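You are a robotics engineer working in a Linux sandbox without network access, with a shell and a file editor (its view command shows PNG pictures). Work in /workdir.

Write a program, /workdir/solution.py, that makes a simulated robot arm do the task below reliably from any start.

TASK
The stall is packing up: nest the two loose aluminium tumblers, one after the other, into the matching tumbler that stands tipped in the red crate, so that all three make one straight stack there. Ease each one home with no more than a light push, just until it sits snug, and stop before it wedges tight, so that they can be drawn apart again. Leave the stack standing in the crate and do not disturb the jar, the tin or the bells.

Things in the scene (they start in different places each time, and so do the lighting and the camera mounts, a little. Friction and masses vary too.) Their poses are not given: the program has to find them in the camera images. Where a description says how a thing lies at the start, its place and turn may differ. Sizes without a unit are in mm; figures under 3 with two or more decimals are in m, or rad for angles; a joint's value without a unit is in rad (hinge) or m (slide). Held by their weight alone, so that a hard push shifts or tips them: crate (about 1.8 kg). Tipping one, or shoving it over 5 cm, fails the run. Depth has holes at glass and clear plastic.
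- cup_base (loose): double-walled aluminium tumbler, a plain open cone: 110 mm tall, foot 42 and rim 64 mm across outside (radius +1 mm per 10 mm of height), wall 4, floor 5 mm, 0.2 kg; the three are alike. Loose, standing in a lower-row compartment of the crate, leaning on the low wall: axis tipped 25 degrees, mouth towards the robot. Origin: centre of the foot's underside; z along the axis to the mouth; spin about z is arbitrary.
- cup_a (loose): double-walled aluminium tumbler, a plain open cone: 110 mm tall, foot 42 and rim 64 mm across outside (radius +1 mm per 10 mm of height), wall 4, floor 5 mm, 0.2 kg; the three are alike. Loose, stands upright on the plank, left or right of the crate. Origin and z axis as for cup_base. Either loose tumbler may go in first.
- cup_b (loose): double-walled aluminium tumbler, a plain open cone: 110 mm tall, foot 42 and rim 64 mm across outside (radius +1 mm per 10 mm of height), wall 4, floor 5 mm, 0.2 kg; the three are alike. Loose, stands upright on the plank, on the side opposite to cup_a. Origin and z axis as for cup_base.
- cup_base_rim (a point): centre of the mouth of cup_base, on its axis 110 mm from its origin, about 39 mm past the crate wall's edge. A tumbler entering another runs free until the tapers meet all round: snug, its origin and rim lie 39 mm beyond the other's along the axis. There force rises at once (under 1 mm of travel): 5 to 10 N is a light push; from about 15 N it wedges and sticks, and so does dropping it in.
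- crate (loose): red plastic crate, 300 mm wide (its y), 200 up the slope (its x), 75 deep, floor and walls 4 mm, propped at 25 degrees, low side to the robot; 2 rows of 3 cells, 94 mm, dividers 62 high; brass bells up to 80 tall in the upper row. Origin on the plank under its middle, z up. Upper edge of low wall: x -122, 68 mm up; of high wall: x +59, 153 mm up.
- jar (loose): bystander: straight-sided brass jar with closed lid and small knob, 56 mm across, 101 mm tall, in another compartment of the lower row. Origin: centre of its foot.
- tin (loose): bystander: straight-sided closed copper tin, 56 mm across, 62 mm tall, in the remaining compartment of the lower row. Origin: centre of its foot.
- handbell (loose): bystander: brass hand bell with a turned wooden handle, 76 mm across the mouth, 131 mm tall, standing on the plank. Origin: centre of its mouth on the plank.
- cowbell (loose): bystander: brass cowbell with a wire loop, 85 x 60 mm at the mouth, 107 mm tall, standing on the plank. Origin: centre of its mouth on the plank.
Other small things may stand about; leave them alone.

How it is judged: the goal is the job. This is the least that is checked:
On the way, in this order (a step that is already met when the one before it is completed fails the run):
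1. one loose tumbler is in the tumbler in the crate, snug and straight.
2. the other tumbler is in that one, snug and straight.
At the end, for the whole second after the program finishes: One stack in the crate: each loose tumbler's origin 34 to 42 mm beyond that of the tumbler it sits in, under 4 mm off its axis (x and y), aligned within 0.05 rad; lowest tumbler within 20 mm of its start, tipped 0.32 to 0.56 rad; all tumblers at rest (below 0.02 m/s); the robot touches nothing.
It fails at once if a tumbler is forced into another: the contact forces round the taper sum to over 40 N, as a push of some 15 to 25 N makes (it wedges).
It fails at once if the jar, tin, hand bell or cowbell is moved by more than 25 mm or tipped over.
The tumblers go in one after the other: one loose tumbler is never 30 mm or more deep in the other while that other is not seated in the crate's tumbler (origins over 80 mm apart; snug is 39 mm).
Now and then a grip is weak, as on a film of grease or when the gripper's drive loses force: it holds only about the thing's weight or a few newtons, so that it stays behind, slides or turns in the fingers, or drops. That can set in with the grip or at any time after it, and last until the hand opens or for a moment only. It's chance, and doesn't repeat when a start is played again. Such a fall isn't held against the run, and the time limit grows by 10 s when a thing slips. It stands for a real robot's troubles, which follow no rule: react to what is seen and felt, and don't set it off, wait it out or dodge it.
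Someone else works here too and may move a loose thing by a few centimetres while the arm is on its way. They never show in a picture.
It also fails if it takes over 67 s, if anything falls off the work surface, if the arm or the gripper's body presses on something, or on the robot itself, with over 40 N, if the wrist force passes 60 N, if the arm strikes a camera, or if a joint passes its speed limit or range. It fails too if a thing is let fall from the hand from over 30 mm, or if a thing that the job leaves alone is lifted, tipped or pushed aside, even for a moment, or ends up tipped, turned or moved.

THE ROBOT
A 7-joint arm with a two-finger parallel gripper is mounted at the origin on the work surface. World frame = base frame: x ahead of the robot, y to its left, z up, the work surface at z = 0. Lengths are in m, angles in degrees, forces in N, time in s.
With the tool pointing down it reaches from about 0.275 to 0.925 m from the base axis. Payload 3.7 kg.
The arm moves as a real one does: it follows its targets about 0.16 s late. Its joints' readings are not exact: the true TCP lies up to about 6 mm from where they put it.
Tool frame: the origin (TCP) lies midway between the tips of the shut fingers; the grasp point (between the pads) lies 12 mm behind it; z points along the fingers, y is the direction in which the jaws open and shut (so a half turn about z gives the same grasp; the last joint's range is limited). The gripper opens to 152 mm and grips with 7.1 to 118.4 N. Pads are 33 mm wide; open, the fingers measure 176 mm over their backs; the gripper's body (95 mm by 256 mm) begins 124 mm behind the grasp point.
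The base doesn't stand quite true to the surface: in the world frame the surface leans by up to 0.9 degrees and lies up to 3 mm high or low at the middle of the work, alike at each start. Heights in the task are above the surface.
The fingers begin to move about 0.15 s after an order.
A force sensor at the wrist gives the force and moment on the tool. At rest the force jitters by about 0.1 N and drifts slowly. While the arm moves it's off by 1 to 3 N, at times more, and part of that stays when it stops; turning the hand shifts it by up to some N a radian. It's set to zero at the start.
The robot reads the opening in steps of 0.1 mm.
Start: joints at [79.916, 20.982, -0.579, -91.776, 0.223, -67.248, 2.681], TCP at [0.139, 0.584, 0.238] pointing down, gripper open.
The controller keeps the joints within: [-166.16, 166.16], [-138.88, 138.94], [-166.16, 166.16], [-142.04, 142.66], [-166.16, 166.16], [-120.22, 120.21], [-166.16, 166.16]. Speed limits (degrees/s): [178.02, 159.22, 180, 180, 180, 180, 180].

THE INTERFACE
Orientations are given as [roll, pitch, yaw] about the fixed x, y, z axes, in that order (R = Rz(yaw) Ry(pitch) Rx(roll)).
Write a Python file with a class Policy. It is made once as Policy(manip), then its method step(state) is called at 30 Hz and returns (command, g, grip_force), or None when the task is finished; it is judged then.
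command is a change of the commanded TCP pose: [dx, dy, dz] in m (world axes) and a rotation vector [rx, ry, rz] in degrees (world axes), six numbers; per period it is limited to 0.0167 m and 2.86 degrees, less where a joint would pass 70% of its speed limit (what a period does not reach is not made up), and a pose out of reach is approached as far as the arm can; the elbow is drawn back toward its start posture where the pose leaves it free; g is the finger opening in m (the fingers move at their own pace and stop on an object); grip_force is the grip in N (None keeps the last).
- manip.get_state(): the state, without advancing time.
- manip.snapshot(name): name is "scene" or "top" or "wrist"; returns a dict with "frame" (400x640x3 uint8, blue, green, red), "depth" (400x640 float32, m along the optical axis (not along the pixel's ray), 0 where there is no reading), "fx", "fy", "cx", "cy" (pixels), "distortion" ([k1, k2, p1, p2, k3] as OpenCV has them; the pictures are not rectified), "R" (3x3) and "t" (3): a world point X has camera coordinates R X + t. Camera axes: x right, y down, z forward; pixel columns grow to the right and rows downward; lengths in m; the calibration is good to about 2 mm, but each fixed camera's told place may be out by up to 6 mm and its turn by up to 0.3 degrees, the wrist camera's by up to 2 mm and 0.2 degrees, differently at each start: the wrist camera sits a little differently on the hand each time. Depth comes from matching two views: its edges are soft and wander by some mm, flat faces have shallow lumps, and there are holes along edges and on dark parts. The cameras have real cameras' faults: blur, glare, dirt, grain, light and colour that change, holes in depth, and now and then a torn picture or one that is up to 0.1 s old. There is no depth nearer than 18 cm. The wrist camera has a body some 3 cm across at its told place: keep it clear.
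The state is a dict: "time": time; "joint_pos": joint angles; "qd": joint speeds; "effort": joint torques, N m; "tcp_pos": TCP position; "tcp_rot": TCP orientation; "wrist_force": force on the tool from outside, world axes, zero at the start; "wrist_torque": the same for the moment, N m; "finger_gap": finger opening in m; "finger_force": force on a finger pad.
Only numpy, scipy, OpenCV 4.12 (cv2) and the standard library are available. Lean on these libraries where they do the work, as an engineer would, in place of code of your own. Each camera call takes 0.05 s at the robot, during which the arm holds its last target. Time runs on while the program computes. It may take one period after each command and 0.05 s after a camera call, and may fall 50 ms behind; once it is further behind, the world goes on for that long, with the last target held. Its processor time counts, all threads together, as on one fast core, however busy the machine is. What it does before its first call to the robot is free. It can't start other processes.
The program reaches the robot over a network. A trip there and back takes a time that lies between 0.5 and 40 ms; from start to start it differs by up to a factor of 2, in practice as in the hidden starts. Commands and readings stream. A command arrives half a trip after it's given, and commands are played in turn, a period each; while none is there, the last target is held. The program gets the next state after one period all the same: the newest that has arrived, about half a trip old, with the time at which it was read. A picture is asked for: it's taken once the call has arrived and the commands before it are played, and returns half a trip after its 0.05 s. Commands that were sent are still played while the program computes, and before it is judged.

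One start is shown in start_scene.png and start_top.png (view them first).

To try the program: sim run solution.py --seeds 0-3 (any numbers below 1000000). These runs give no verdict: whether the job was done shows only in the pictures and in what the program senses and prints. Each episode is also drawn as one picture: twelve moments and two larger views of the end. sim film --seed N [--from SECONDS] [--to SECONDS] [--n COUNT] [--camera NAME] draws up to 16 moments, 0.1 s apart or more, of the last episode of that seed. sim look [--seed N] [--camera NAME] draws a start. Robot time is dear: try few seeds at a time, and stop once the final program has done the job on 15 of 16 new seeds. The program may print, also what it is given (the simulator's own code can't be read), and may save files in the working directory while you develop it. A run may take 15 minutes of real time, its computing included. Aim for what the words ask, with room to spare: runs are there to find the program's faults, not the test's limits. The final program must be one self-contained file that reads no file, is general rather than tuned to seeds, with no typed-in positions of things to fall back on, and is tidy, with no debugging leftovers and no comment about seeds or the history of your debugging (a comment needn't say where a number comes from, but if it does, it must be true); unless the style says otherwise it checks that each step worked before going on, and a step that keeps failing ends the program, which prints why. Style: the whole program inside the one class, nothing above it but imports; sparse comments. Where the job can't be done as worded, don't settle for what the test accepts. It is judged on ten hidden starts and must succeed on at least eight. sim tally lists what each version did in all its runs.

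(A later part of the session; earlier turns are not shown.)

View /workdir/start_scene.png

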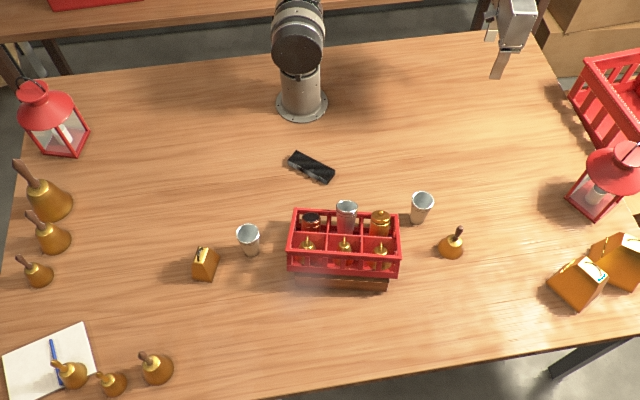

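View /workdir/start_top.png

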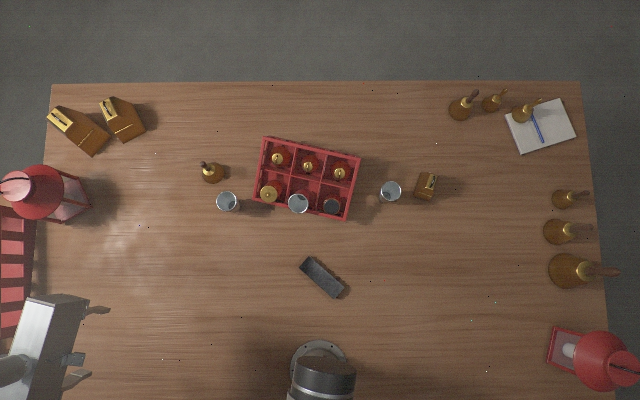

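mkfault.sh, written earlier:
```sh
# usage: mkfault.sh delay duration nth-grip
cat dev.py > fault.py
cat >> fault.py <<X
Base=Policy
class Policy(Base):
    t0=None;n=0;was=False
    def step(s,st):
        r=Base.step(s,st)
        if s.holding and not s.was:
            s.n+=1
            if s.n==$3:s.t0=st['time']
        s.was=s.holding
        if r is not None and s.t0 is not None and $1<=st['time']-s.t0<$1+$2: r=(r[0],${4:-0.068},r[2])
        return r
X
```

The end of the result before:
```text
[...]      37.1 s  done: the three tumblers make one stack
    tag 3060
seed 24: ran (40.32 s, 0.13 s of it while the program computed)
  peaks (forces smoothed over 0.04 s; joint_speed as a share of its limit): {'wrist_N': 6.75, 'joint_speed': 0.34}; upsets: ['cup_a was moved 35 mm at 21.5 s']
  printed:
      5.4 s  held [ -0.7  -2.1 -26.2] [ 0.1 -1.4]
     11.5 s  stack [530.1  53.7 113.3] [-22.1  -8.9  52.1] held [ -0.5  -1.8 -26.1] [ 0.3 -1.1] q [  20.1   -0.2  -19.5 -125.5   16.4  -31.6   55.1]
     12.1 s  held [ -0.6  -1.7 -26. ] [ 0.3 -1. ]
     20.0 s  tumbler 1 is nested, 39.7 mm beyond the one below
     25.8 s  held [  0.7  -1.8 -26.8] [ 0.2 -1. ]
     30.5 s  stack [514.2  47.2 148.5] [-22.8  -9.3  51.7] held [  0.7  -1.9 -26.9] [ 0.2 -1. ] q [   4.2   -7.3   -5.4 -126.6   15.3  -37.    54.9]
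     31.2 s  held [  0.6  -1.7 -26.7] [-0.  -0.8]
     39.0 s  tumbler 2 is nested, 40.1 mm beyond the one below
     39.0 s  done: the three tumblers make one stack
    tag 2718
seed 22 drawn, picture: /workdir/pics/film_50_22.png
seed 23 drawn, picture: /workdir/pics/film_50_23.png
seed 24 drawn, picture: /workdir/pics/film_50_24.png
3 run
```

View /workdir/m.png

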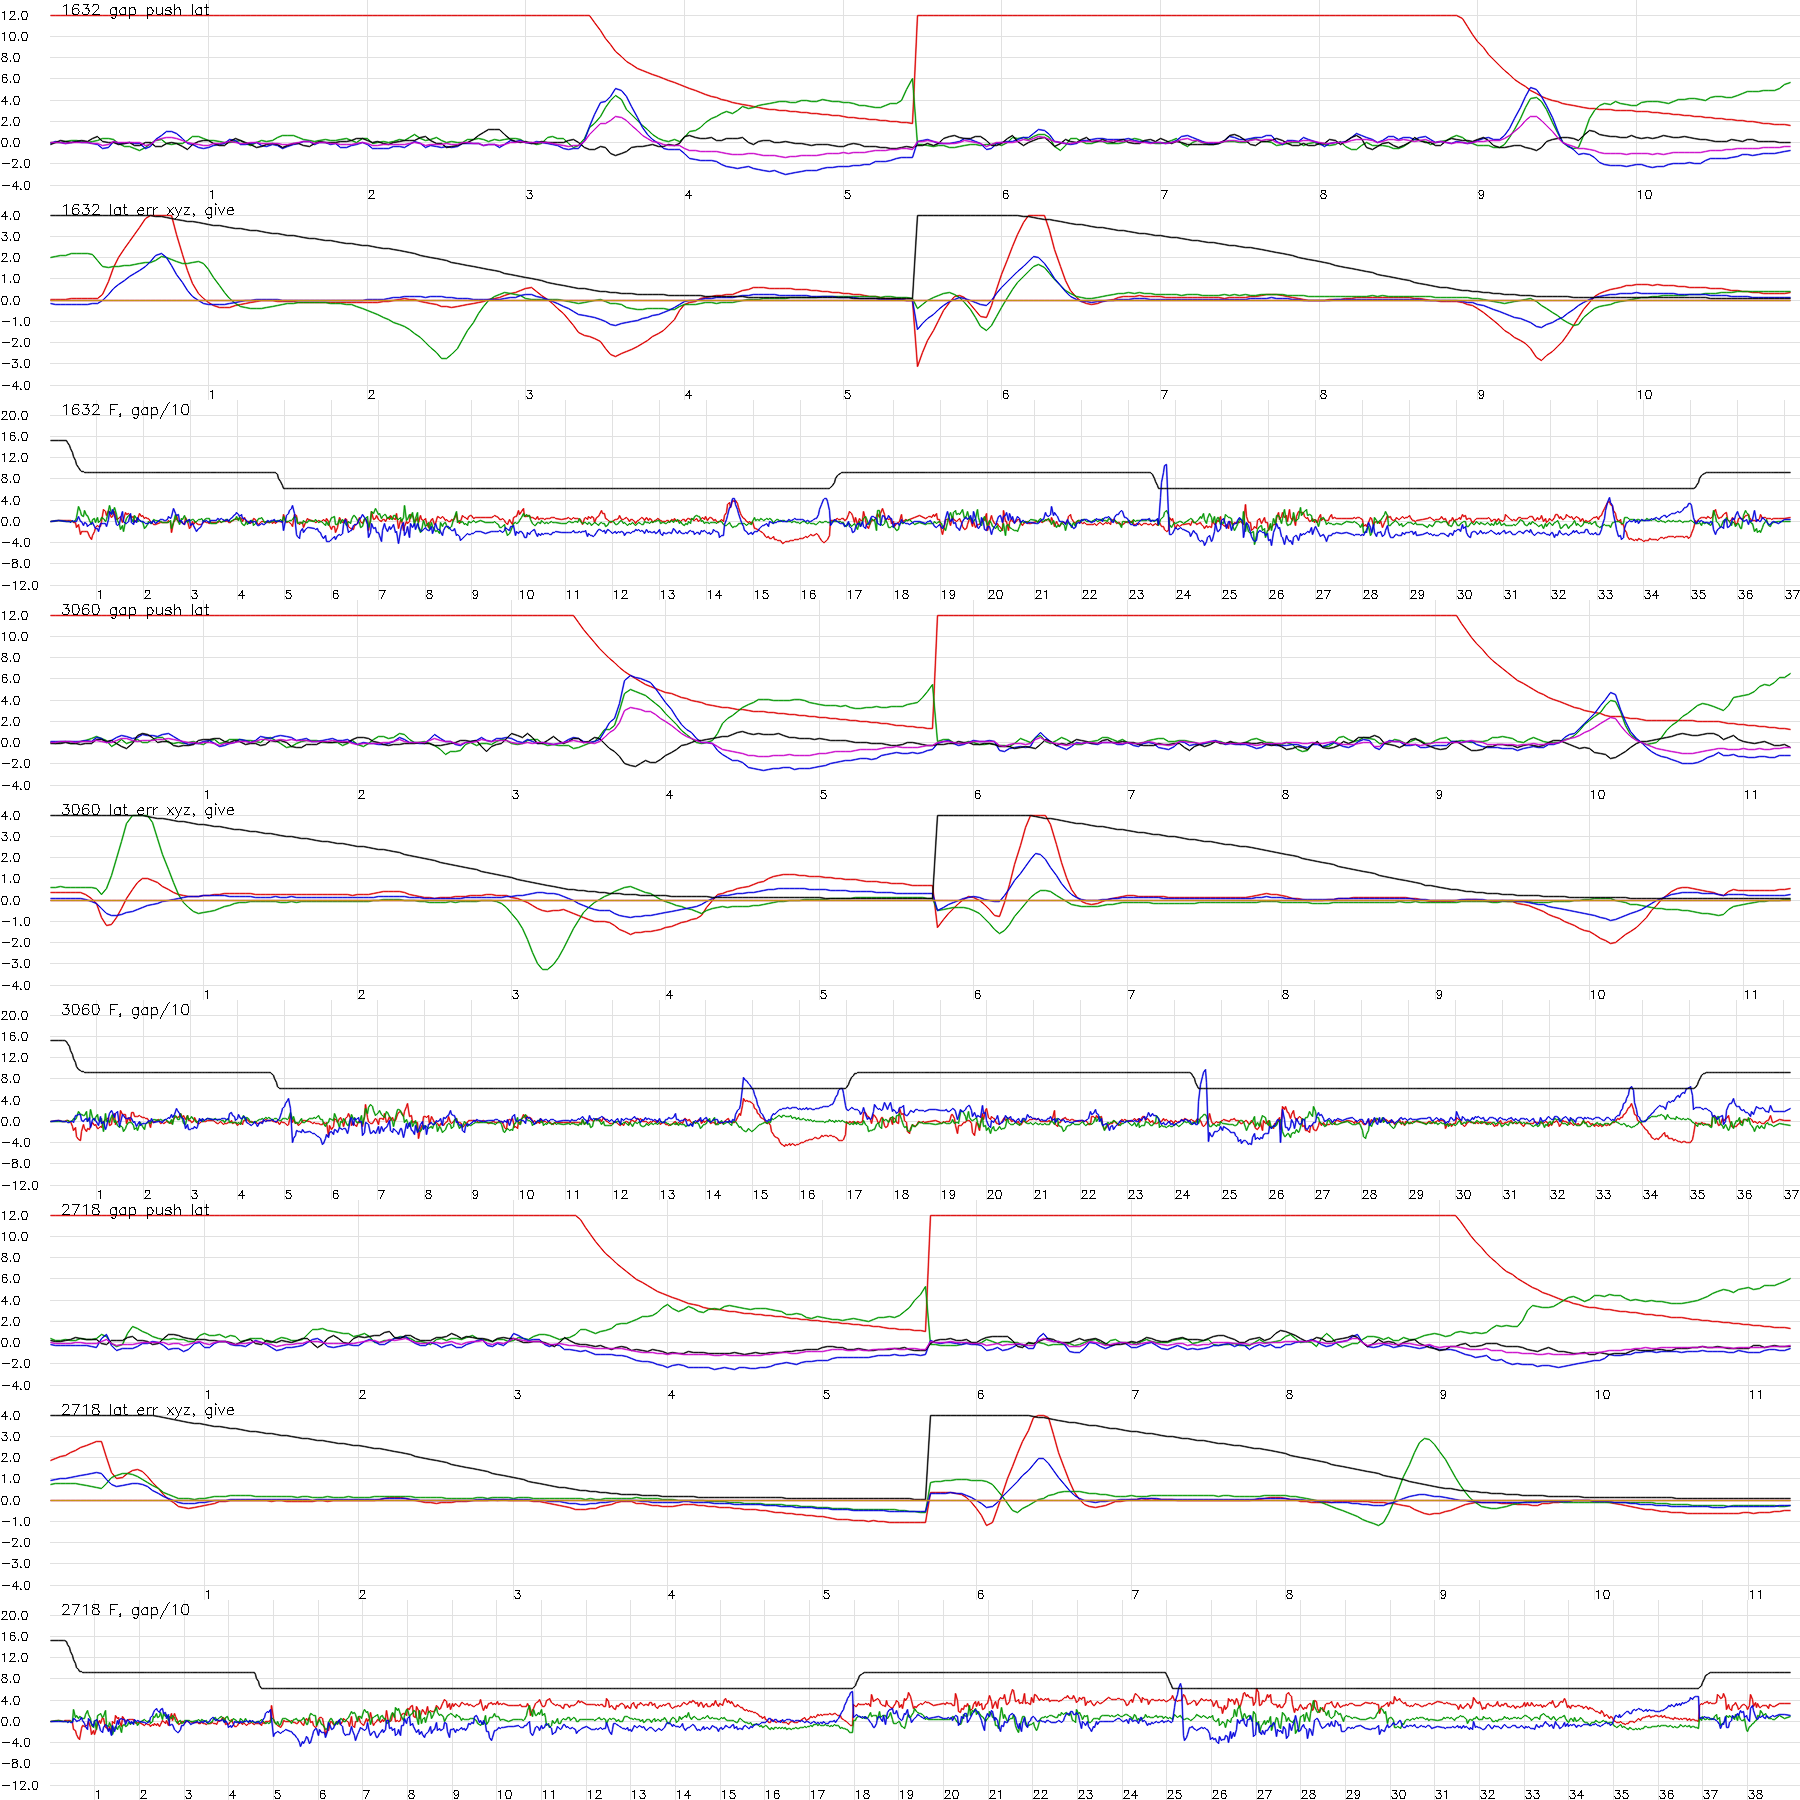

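```bash
cd /workdir; md5sum solution.py; sim run solution.py --seeds 200-207 | tee a1.txt
```

```text
3e1b7f838731499cb0192d79bc63d89a  solution.py
seed 200: ran (38.4 s, 0.08 s of it while the program computed)
  peaks (forces smoothed over 0.04 s; joint_speed as a share of its limit): {'wrist_N': 5.76, 'joint_speed': 0.42}
  printed:
     18.5 s  tumbler 1 is nested, 39.7 mm beyond the one below
     37.1 s  tumbler 2 is nested, 39.8 mm beyond the one below
     37.1 s  done: the three tumblers make one stack
seed 201: ran (39.29 s, 0.07 s of it while the program computed)
  peaks (forces smoothed over 0.04 s; joint_speed as a share of its limit): {'wrist_N': 7.74, 'joint_speed': 0.29}
  printed:
     20.0 s  tumbler 1 is nested, 39.8 mm beyond the one below
     38.0 s  tumbler 2 is nested, 40.1 mm beyond the one below
     38.0 s  done: the three tumblers make one stack
seed 202: ran (39.49 s, 0.08 s of it while the program computed)
  peaks (forces smoothed over 0.04 s; joint_speed as a share of its limit): {'wrist_N': 7.36, 'joint_speed': 0.39}
  printed:
     19.6 s  tumbler 1 is nested, 40.4 mm beyond the one below
     38.2 s  tumbler 2 is nested, 40.6 mm beyond the one below
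     38.2 s  done: the three tumblers make one stack
seed 203: ran (40.48 s, 0.06 s of it while the program computed)
  peaks (forces smoothed over 0.04 s; joint_speed as a share of its limit): {'wrist_N': 9.62, 'joint_speed': 0.28}; upsets: ['cup_a was moved 23 mm at 23.3 s']
  printed:
     20.9 s  tumbler 1 is nested, 39.3 mm beyond the one below
     39.2 s  tumbler 2 is nested, 39.4 mm beyond the one below
     39.2 s  done: the three tumblers make one stack
seed 204: ran (38.36 s)
  peaks (forces smoothed over 0.04 s; joint_speed as a share of its limit): {'wrist_N': 8.89, 'joint_speed': 0.5}
  printed:
     18.6 s  tumbler 1 is nested, 40.0 mm beyond the one below
     37.0 s  tumbler 2 is nested, 40.2 mm beyond the one below
     37.0 s  done: the three tumblers make one stack
seed 205: ran (40.8 s, 0.06 s of it while the program computed)
  peaks (forces smoothed over 0.04 s; joint_speed as a share of its limit): {'wrist_N': 6.85, 'joint_speed': 0.39}; upsets: ['cup_a was moved 21 mm at 2.1 s']
  printed:
     21.1 s  tumbler 1 is nested, 39.5 mm beyond the one below
     39.5 s  tumbler 2 is nested, 40.0 mm beyond the one below
     39.5 s  done: the three tumblers make one stack
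seed 206: ran (39.53 s, 0.06 s of it while the program computed)
  peaks (forces smoothed over 0.04 s; joint_speed as a share of its limit): {'wrist_N': 9.87, 'joint_speed': 0.28}; upsets: ['cup_a was moved 22 mm at 21.0 s']
  printed:
     18.8 s  tumbler 1 is nested, 40.3 mm beyond the one below
     38.2 s  tumbler 2 is nested, 39.2 mm beyond the one below
     38.2 s  done: the three tumblers make one stack
seed 207: ran (41.07 s, 0.05 s of it while the program computed)
  peaks (forces smoothed over 0.04 s; joint_speed as a share of its limit): {'wrist_N': 6.63, 'joint_speed': 0.35}; upsets: ['cup_a was moved 16 mm at 1.2 s']
  printed:
     20.1 s  tumbler 1 is nested, 39.0 mm beyond the one below
     39.7 s  tumbler 2 is nested, 39.0 mm beyond the one below
     39.7 s  done: the three tumblers make one stack
seed 200 drawn, picture: /workdir/pics/film_58_200.png
seed 201 drawn, picture: /workdir/pics/film_58_201.png
seed 202 drawn, picture: /workdir/pics/film_58_202.png
seed 203 drawn, picture: /workdir/pics/film_58_203.png
seed 204 drawn, picture: /workdir/pics/film_58_204.png
seed 205 drawn, picture: /workdir/pics/film_58_205.png
seed 206 drawn, picture: /workdir/pics/film_58_206.png
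seed 207 drawn, picture: /workdir/pics/film_58_207.png
8 run
```

```bash
cd /workdir; sim run solution.py --seeds 208-215 | tee a2.txt; python3 -c "
import cv2,numpy as np,re
f=re.findall(r'picture: (\S+)',open('a1.txt').read()+open('a2.txt').read());T=[]
for x in f:
    im=cv2.imread(x);T.append(np.hstack([cv2.resize(im[40:190,70:230],(240,225)),cv2.resize(im[490:640,970:1130],(240,225))]))
cv2.imwrite('m.png',np.vstack([np.hstack(T[i:i+4]) for i in range(0,16,4)]))
T=[cv2.resize(cv2.imread(x)[675:1000,150:500],(420,390)) for x in f]
cv2.imwrite('m2.png',np.vstack([np.hstack(T[i:i+4]) for i in range(0,16,4)]))"
```

View /workdir/m.png

View /workdir/m2.png

```text
seed 208: ran (38.7 s, 0.13 s of it while the program computed)
  peaks (forces smoothed over 0.04 s; joint_speed as a share of its limit): {'wrist_N': 9.65, 'joint_speed': 0.36}
  printed:
     20.6 s  tumbler 1 is nested, 39.9 mm beyond the one below
     37.4 s  tumbler 2 is nested, 39.9 mm beyond the one below
     37.4 s  done: the three tumblers make one stack
seed 209: ran (46.4 s, 0.13 s of it while the program computed)
  peaks (forces smoothed over 0.04 s; joint_speed as a share of its limit): {'wrist_N': 8.19, 'joint_speed': 0.36}
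  printed:
     20.6 s  tumbler 1 is nested, 39.0 mm beyond the one below
     28.7 s  the grip is weak; gripping again
     45.1 s  tumbler 2 is nested, 39.3 mm beyond the one below
     45.1 s  done: the three tumblers make one stack
seed 210: ran (49.49 s, 0.14 s of it while the program computed)
  peaks (forces smoothed over 0.04 s; joint_speed as a share of its limit): {'wrist_N': 7.29, 'joint_speed': 0.27}; upsets: ['cup_a was moved 23 mm at 30.9 s']
  printed:
      7.4 s  the grip is weak; gripping again
     11.6 s  the grip is weak; gripping again
     29.6 s  tumbler 1 is nested, 39.8 mm beyond the one below
     48.2 s  tumbler 2 is nested, 39.7 mm beyond the one below
     48.2 s  done: the three tumblers make one stack
seed 211: ran (38.99 s, 0.08 s of it while the program computed)
  peaks (forces smoothed over 0.04 s; joint_speed as a share of its limit): {'wrist_N': 5.89, 'joint_speed': 0.47}; upsets: ['cup_a was moved 22 mm at 1.7 s']
  printed:
     19.1 s  tumbler 1 is nested, 40.3 mm beyond the one below
     37.7 s  tumbler 2 is nested, 39.9 mm beyond the one below
     37.7 s  done: the three tumblers make one stack
seed 212: ran (39.33 s, 0.07 s of it while the program computed)
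  peaks (forces smoothed over 0.04 s; joint_speed as a share of its limit): {'wrist_N': 7.24, 'joint_speed': 0.4}
  printed:
     19.1 s  tumbler 1 is nested, 40.3 mm beyond the one below
     38.0 s  tumbler 2 is nested, 40.0 mm beyond the one below
     38.0 s  done: the three tumblers make one stack
seed 213: ran (39.98 s, 0.06 s of it while the program computed)
  peaks (forces smoothed over 0.04 s; joint_speed as a share of its limit): {'wrist_N': 10.36, 'joint_speed': 0.32}
  printed:
     20.0 s  tumbler 1 is nested, 39.3 mm beyond the one below
     38.7 s  tumbler 2 is nested, 39.9 mm beyond the one below
     38.7 s  done: the three tumblers make one stack
seed 214: ran (38.82 s, 0.06 s of it while the program computed)
  peaks (forces smoothed over 0.04 s; joint_speed as a share of its limit): {'wrist_N': 8.21, 'joint_speed': 0.27}; upsets: ['cup_a was moved 24 mm at 20.1 s']
  printed:
     18.9 s  tumbler 1 is nested, 40.0 mm beyond the one below
     37.5 s  tumbler 2 is nested, 39.5 mm beyond the one below
     37.5 s  done: the three tumblers make one stack
seed 215: ran (40.1 s)
  peaks (forces smoothed over 0.04 s; joint_speed as a share of its limit): {'wrist_N': 7.25, 'joint_speed': 0.24}; upsets: ['cup_a was moved 25 mm at 13.4 s']
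  printed:
     20.9 s  tumbler 1 is nested, 40.0 mm beyond the one below
     38.8 s  tumbler 2 is nested, 39.4 mm beyond the one below
     38.8 s  done: the three tumblers make one stack
seed 208 drawn, picture: /workdir/pics/film_66_208.png
seed 209 drawn, picture: /workdir/pics/film_66_209.png
seed 210 drawn, picture: /workdir/pics/film_66_210.png
seed 211 drawn, picture: /workdir/pics/film_66_211.png
seed 212 drawn, picture: /workdir/pics/film_66_212.png
seed 213 drawn, picture: /workdir/pics/film_66_213.png
seed 214 drawn, picture: /workdir/pics/film_66_214.png
seed 215 drawn, picture: /workdir/pics/film_66_215.png
8 run
```

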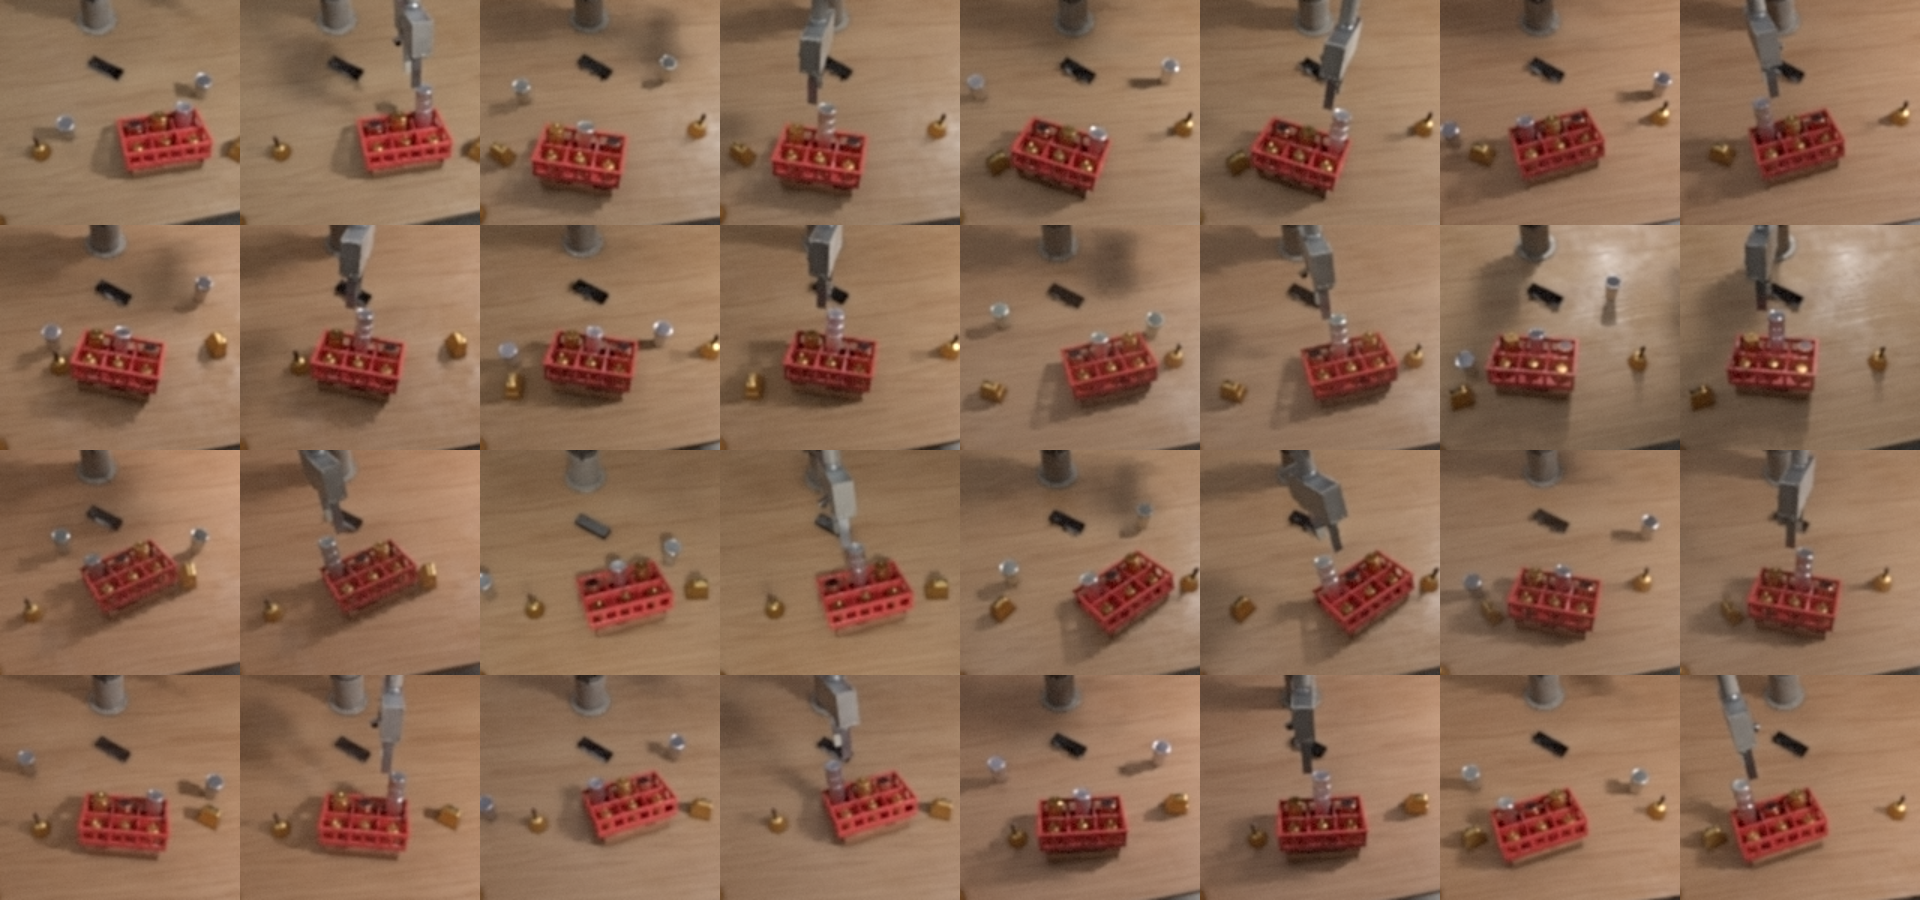

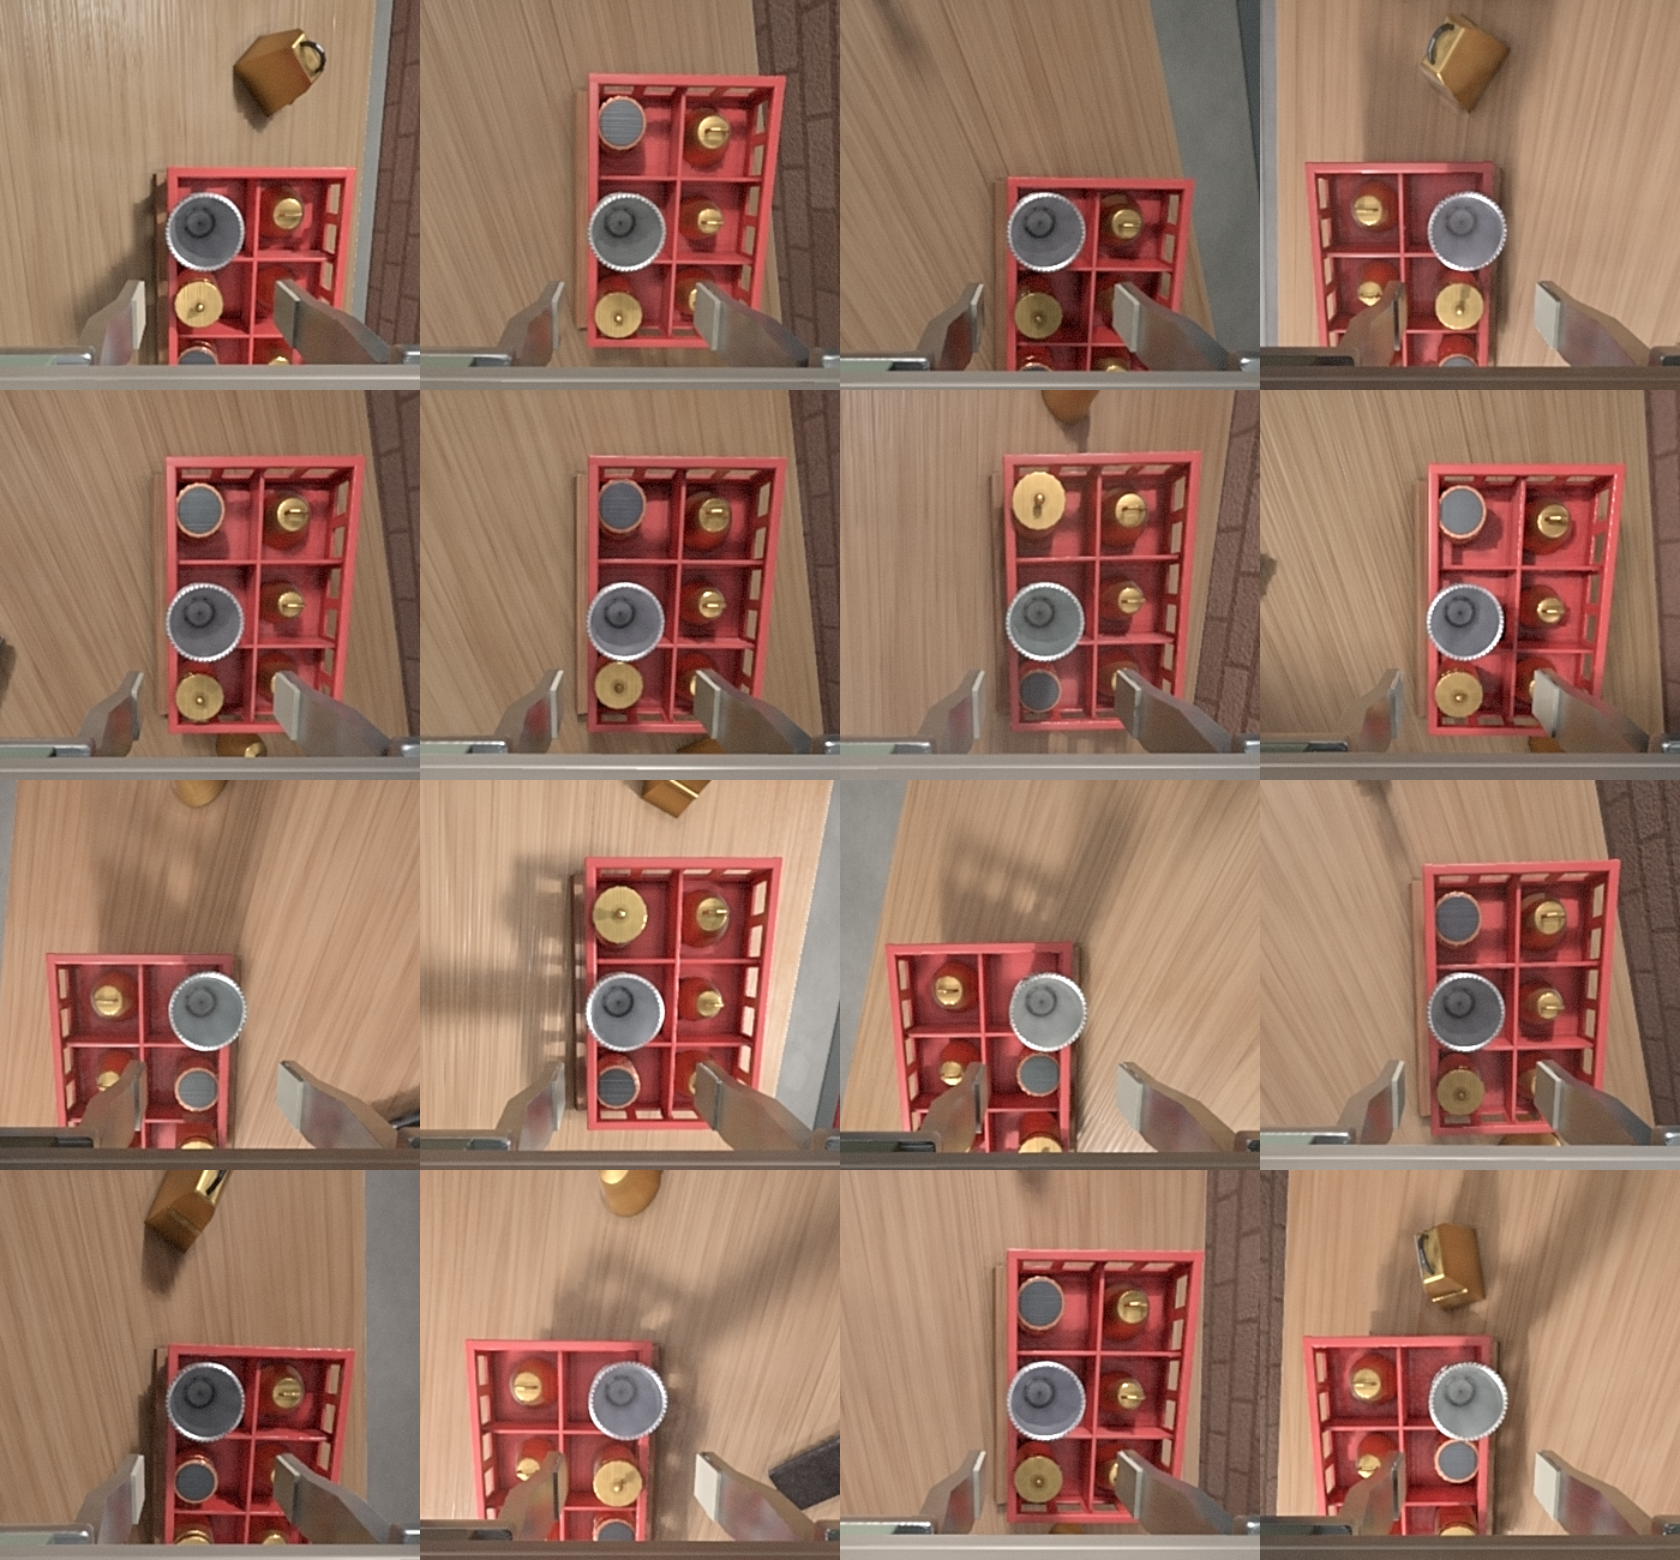

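```bash
cd /workdir; sim film --seed 210 --from 4.5 --to 15 --n 16 --camera wrist; python3 -c "
import cv2,numpy as np,glob
im=cv2.imread(sorted(glob.glob('pics/part_*_210.png'))[-1]);T=[cv2.resize(im[r*225+60:r*225+160,c*300+120:c*300+210],None,fx=2.6,fy=2.6,interpolation=cv2.INTER_CUBIC) for r in range(4) for c in range(4)]
cv2.imwrite('pics/zoom.png',np.vstack([np.hstack(T[:8]),np.hstack(T[8:])]))"; sim tally | tail -30; mkdir -p /tmp/dev && mv cap.py exp?.py t?.py util.py dev.py d2.py f2.py fault.py mkfault.sh pl.py m.png m2.png *.txt data /tmp/dev; rm -rf __pycache__; ls; md5sum solution.py; grep -n '#' solution.py
```

View /workdir/pics/zoom.png

```text
picture: /workdir/pics/part_2_210.png
versions 1-2: 15 runs
version 3, exp2.py: 1 runs, on seeds 0; peak wrist force 2 N, highest fall 0 mm, largest shift of a thing to be left alone 0 mm
version 4, dev.py: 9 runs, on seeds 0-8; peak wrist force 11 N, highest fall 0 mm, largest shift of a thing to be left alone 1 mm
version 5, fault.py: 3 runs, on seeds 9-11; peak wrist force 11 N, highest fall 150 mm, largest shift of a thing to be left alone 1 mm
version 6, fault.py: 2 runs, on seeds 12-13; peak wrist force 10 N, highest fall 105 mm, largest shift of a thing to be left alone 9 mm
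version 7, fault.py: 2 runs, on seeds 14-15; peak wrist force 9 N, highest fall 14 mm, largest shift of a thing to be left alone 1 mm
version 8, fault.py: 1 runs, on seeds 16; peak wrist force 7 N, highest fall 3 mm, largest shift of a thing to be left alone 0 mm
version 9, f2.py: 2 runs, on seeds 17-18; peak wrist force 9 N, highest fall 0 mm, largest shift of a thing to be left alone 7 mm
version 10, fault.py: 3 runs, on seeds 19-21; peak wrist force 10 N, highest fall 128 mm, largest shift of a thing to be left alone 2 mm
version 11, solution.py: 8 runs, on seeds 100-107; peak wrist force 18 N, highest fall 0 mm, largest shift of a thing to be left alone 1 mm
version 12, d2.py: 1 runs, on seeds 101; peak wrist force 7 N, highest fall 0 mm, largest shift of a thing to be left alone 1 mm
version 13, d2.py: 3 runs, on seeds 22-24; peak wrist force 10 N, highest fall 0 mm, largest shift of a thing to be left alone 0 mm
version 14, solution.py as it stands: 16 runs, on seeds 200-215; peak wrist force 10 N, highest fall 0 mm, largest shift of a thing to be left alone 1 mm
pics
solution.py
start_scene.png
start_top.png
3e1b7f838731499cb0192d79bc63d89a  solution.py
15:    BITE = 0.026  # fingertips below the rim
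20:    HOVER = 0.106  # travel left to snug when lined up over the stack
21:    CLEAR, CARRY = 0.2, 0.265  # TCP heights for travel, empty and loaded
52:    # Geometry
85:    # Vision
301:    # Motion
352:        # Keep off the robot's base, and never turn the wrist through the back of its range.
387:    # Picking
525:    # Nesting
553:            # The arm answers late, so stop on the force that is about to come.
594:        # The light grip is a fuse: the tumbler slides in it before a push can wedge it.
607:        # It may have slid forward in the fingers and be home early.
673:    # The job
698:            # Jaws along the slope, so that the tumbler cannot swing on them; camera to the handier side.
```

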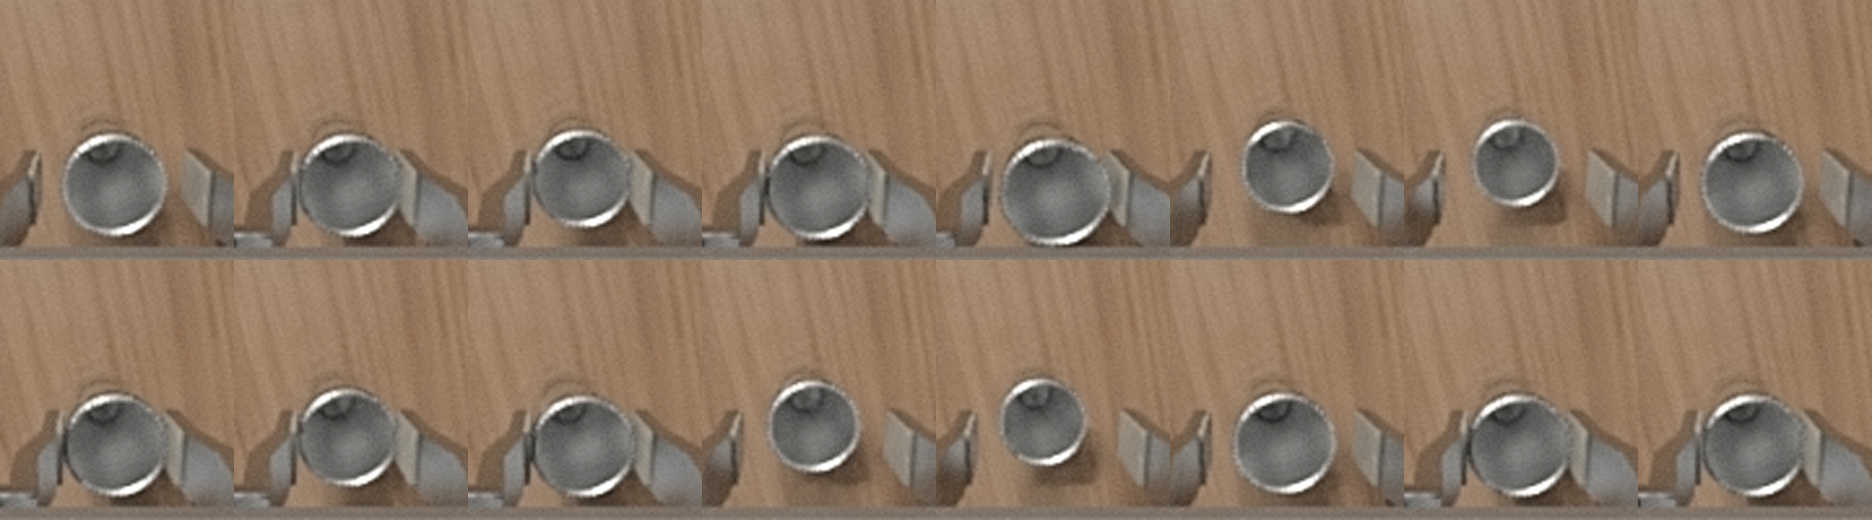

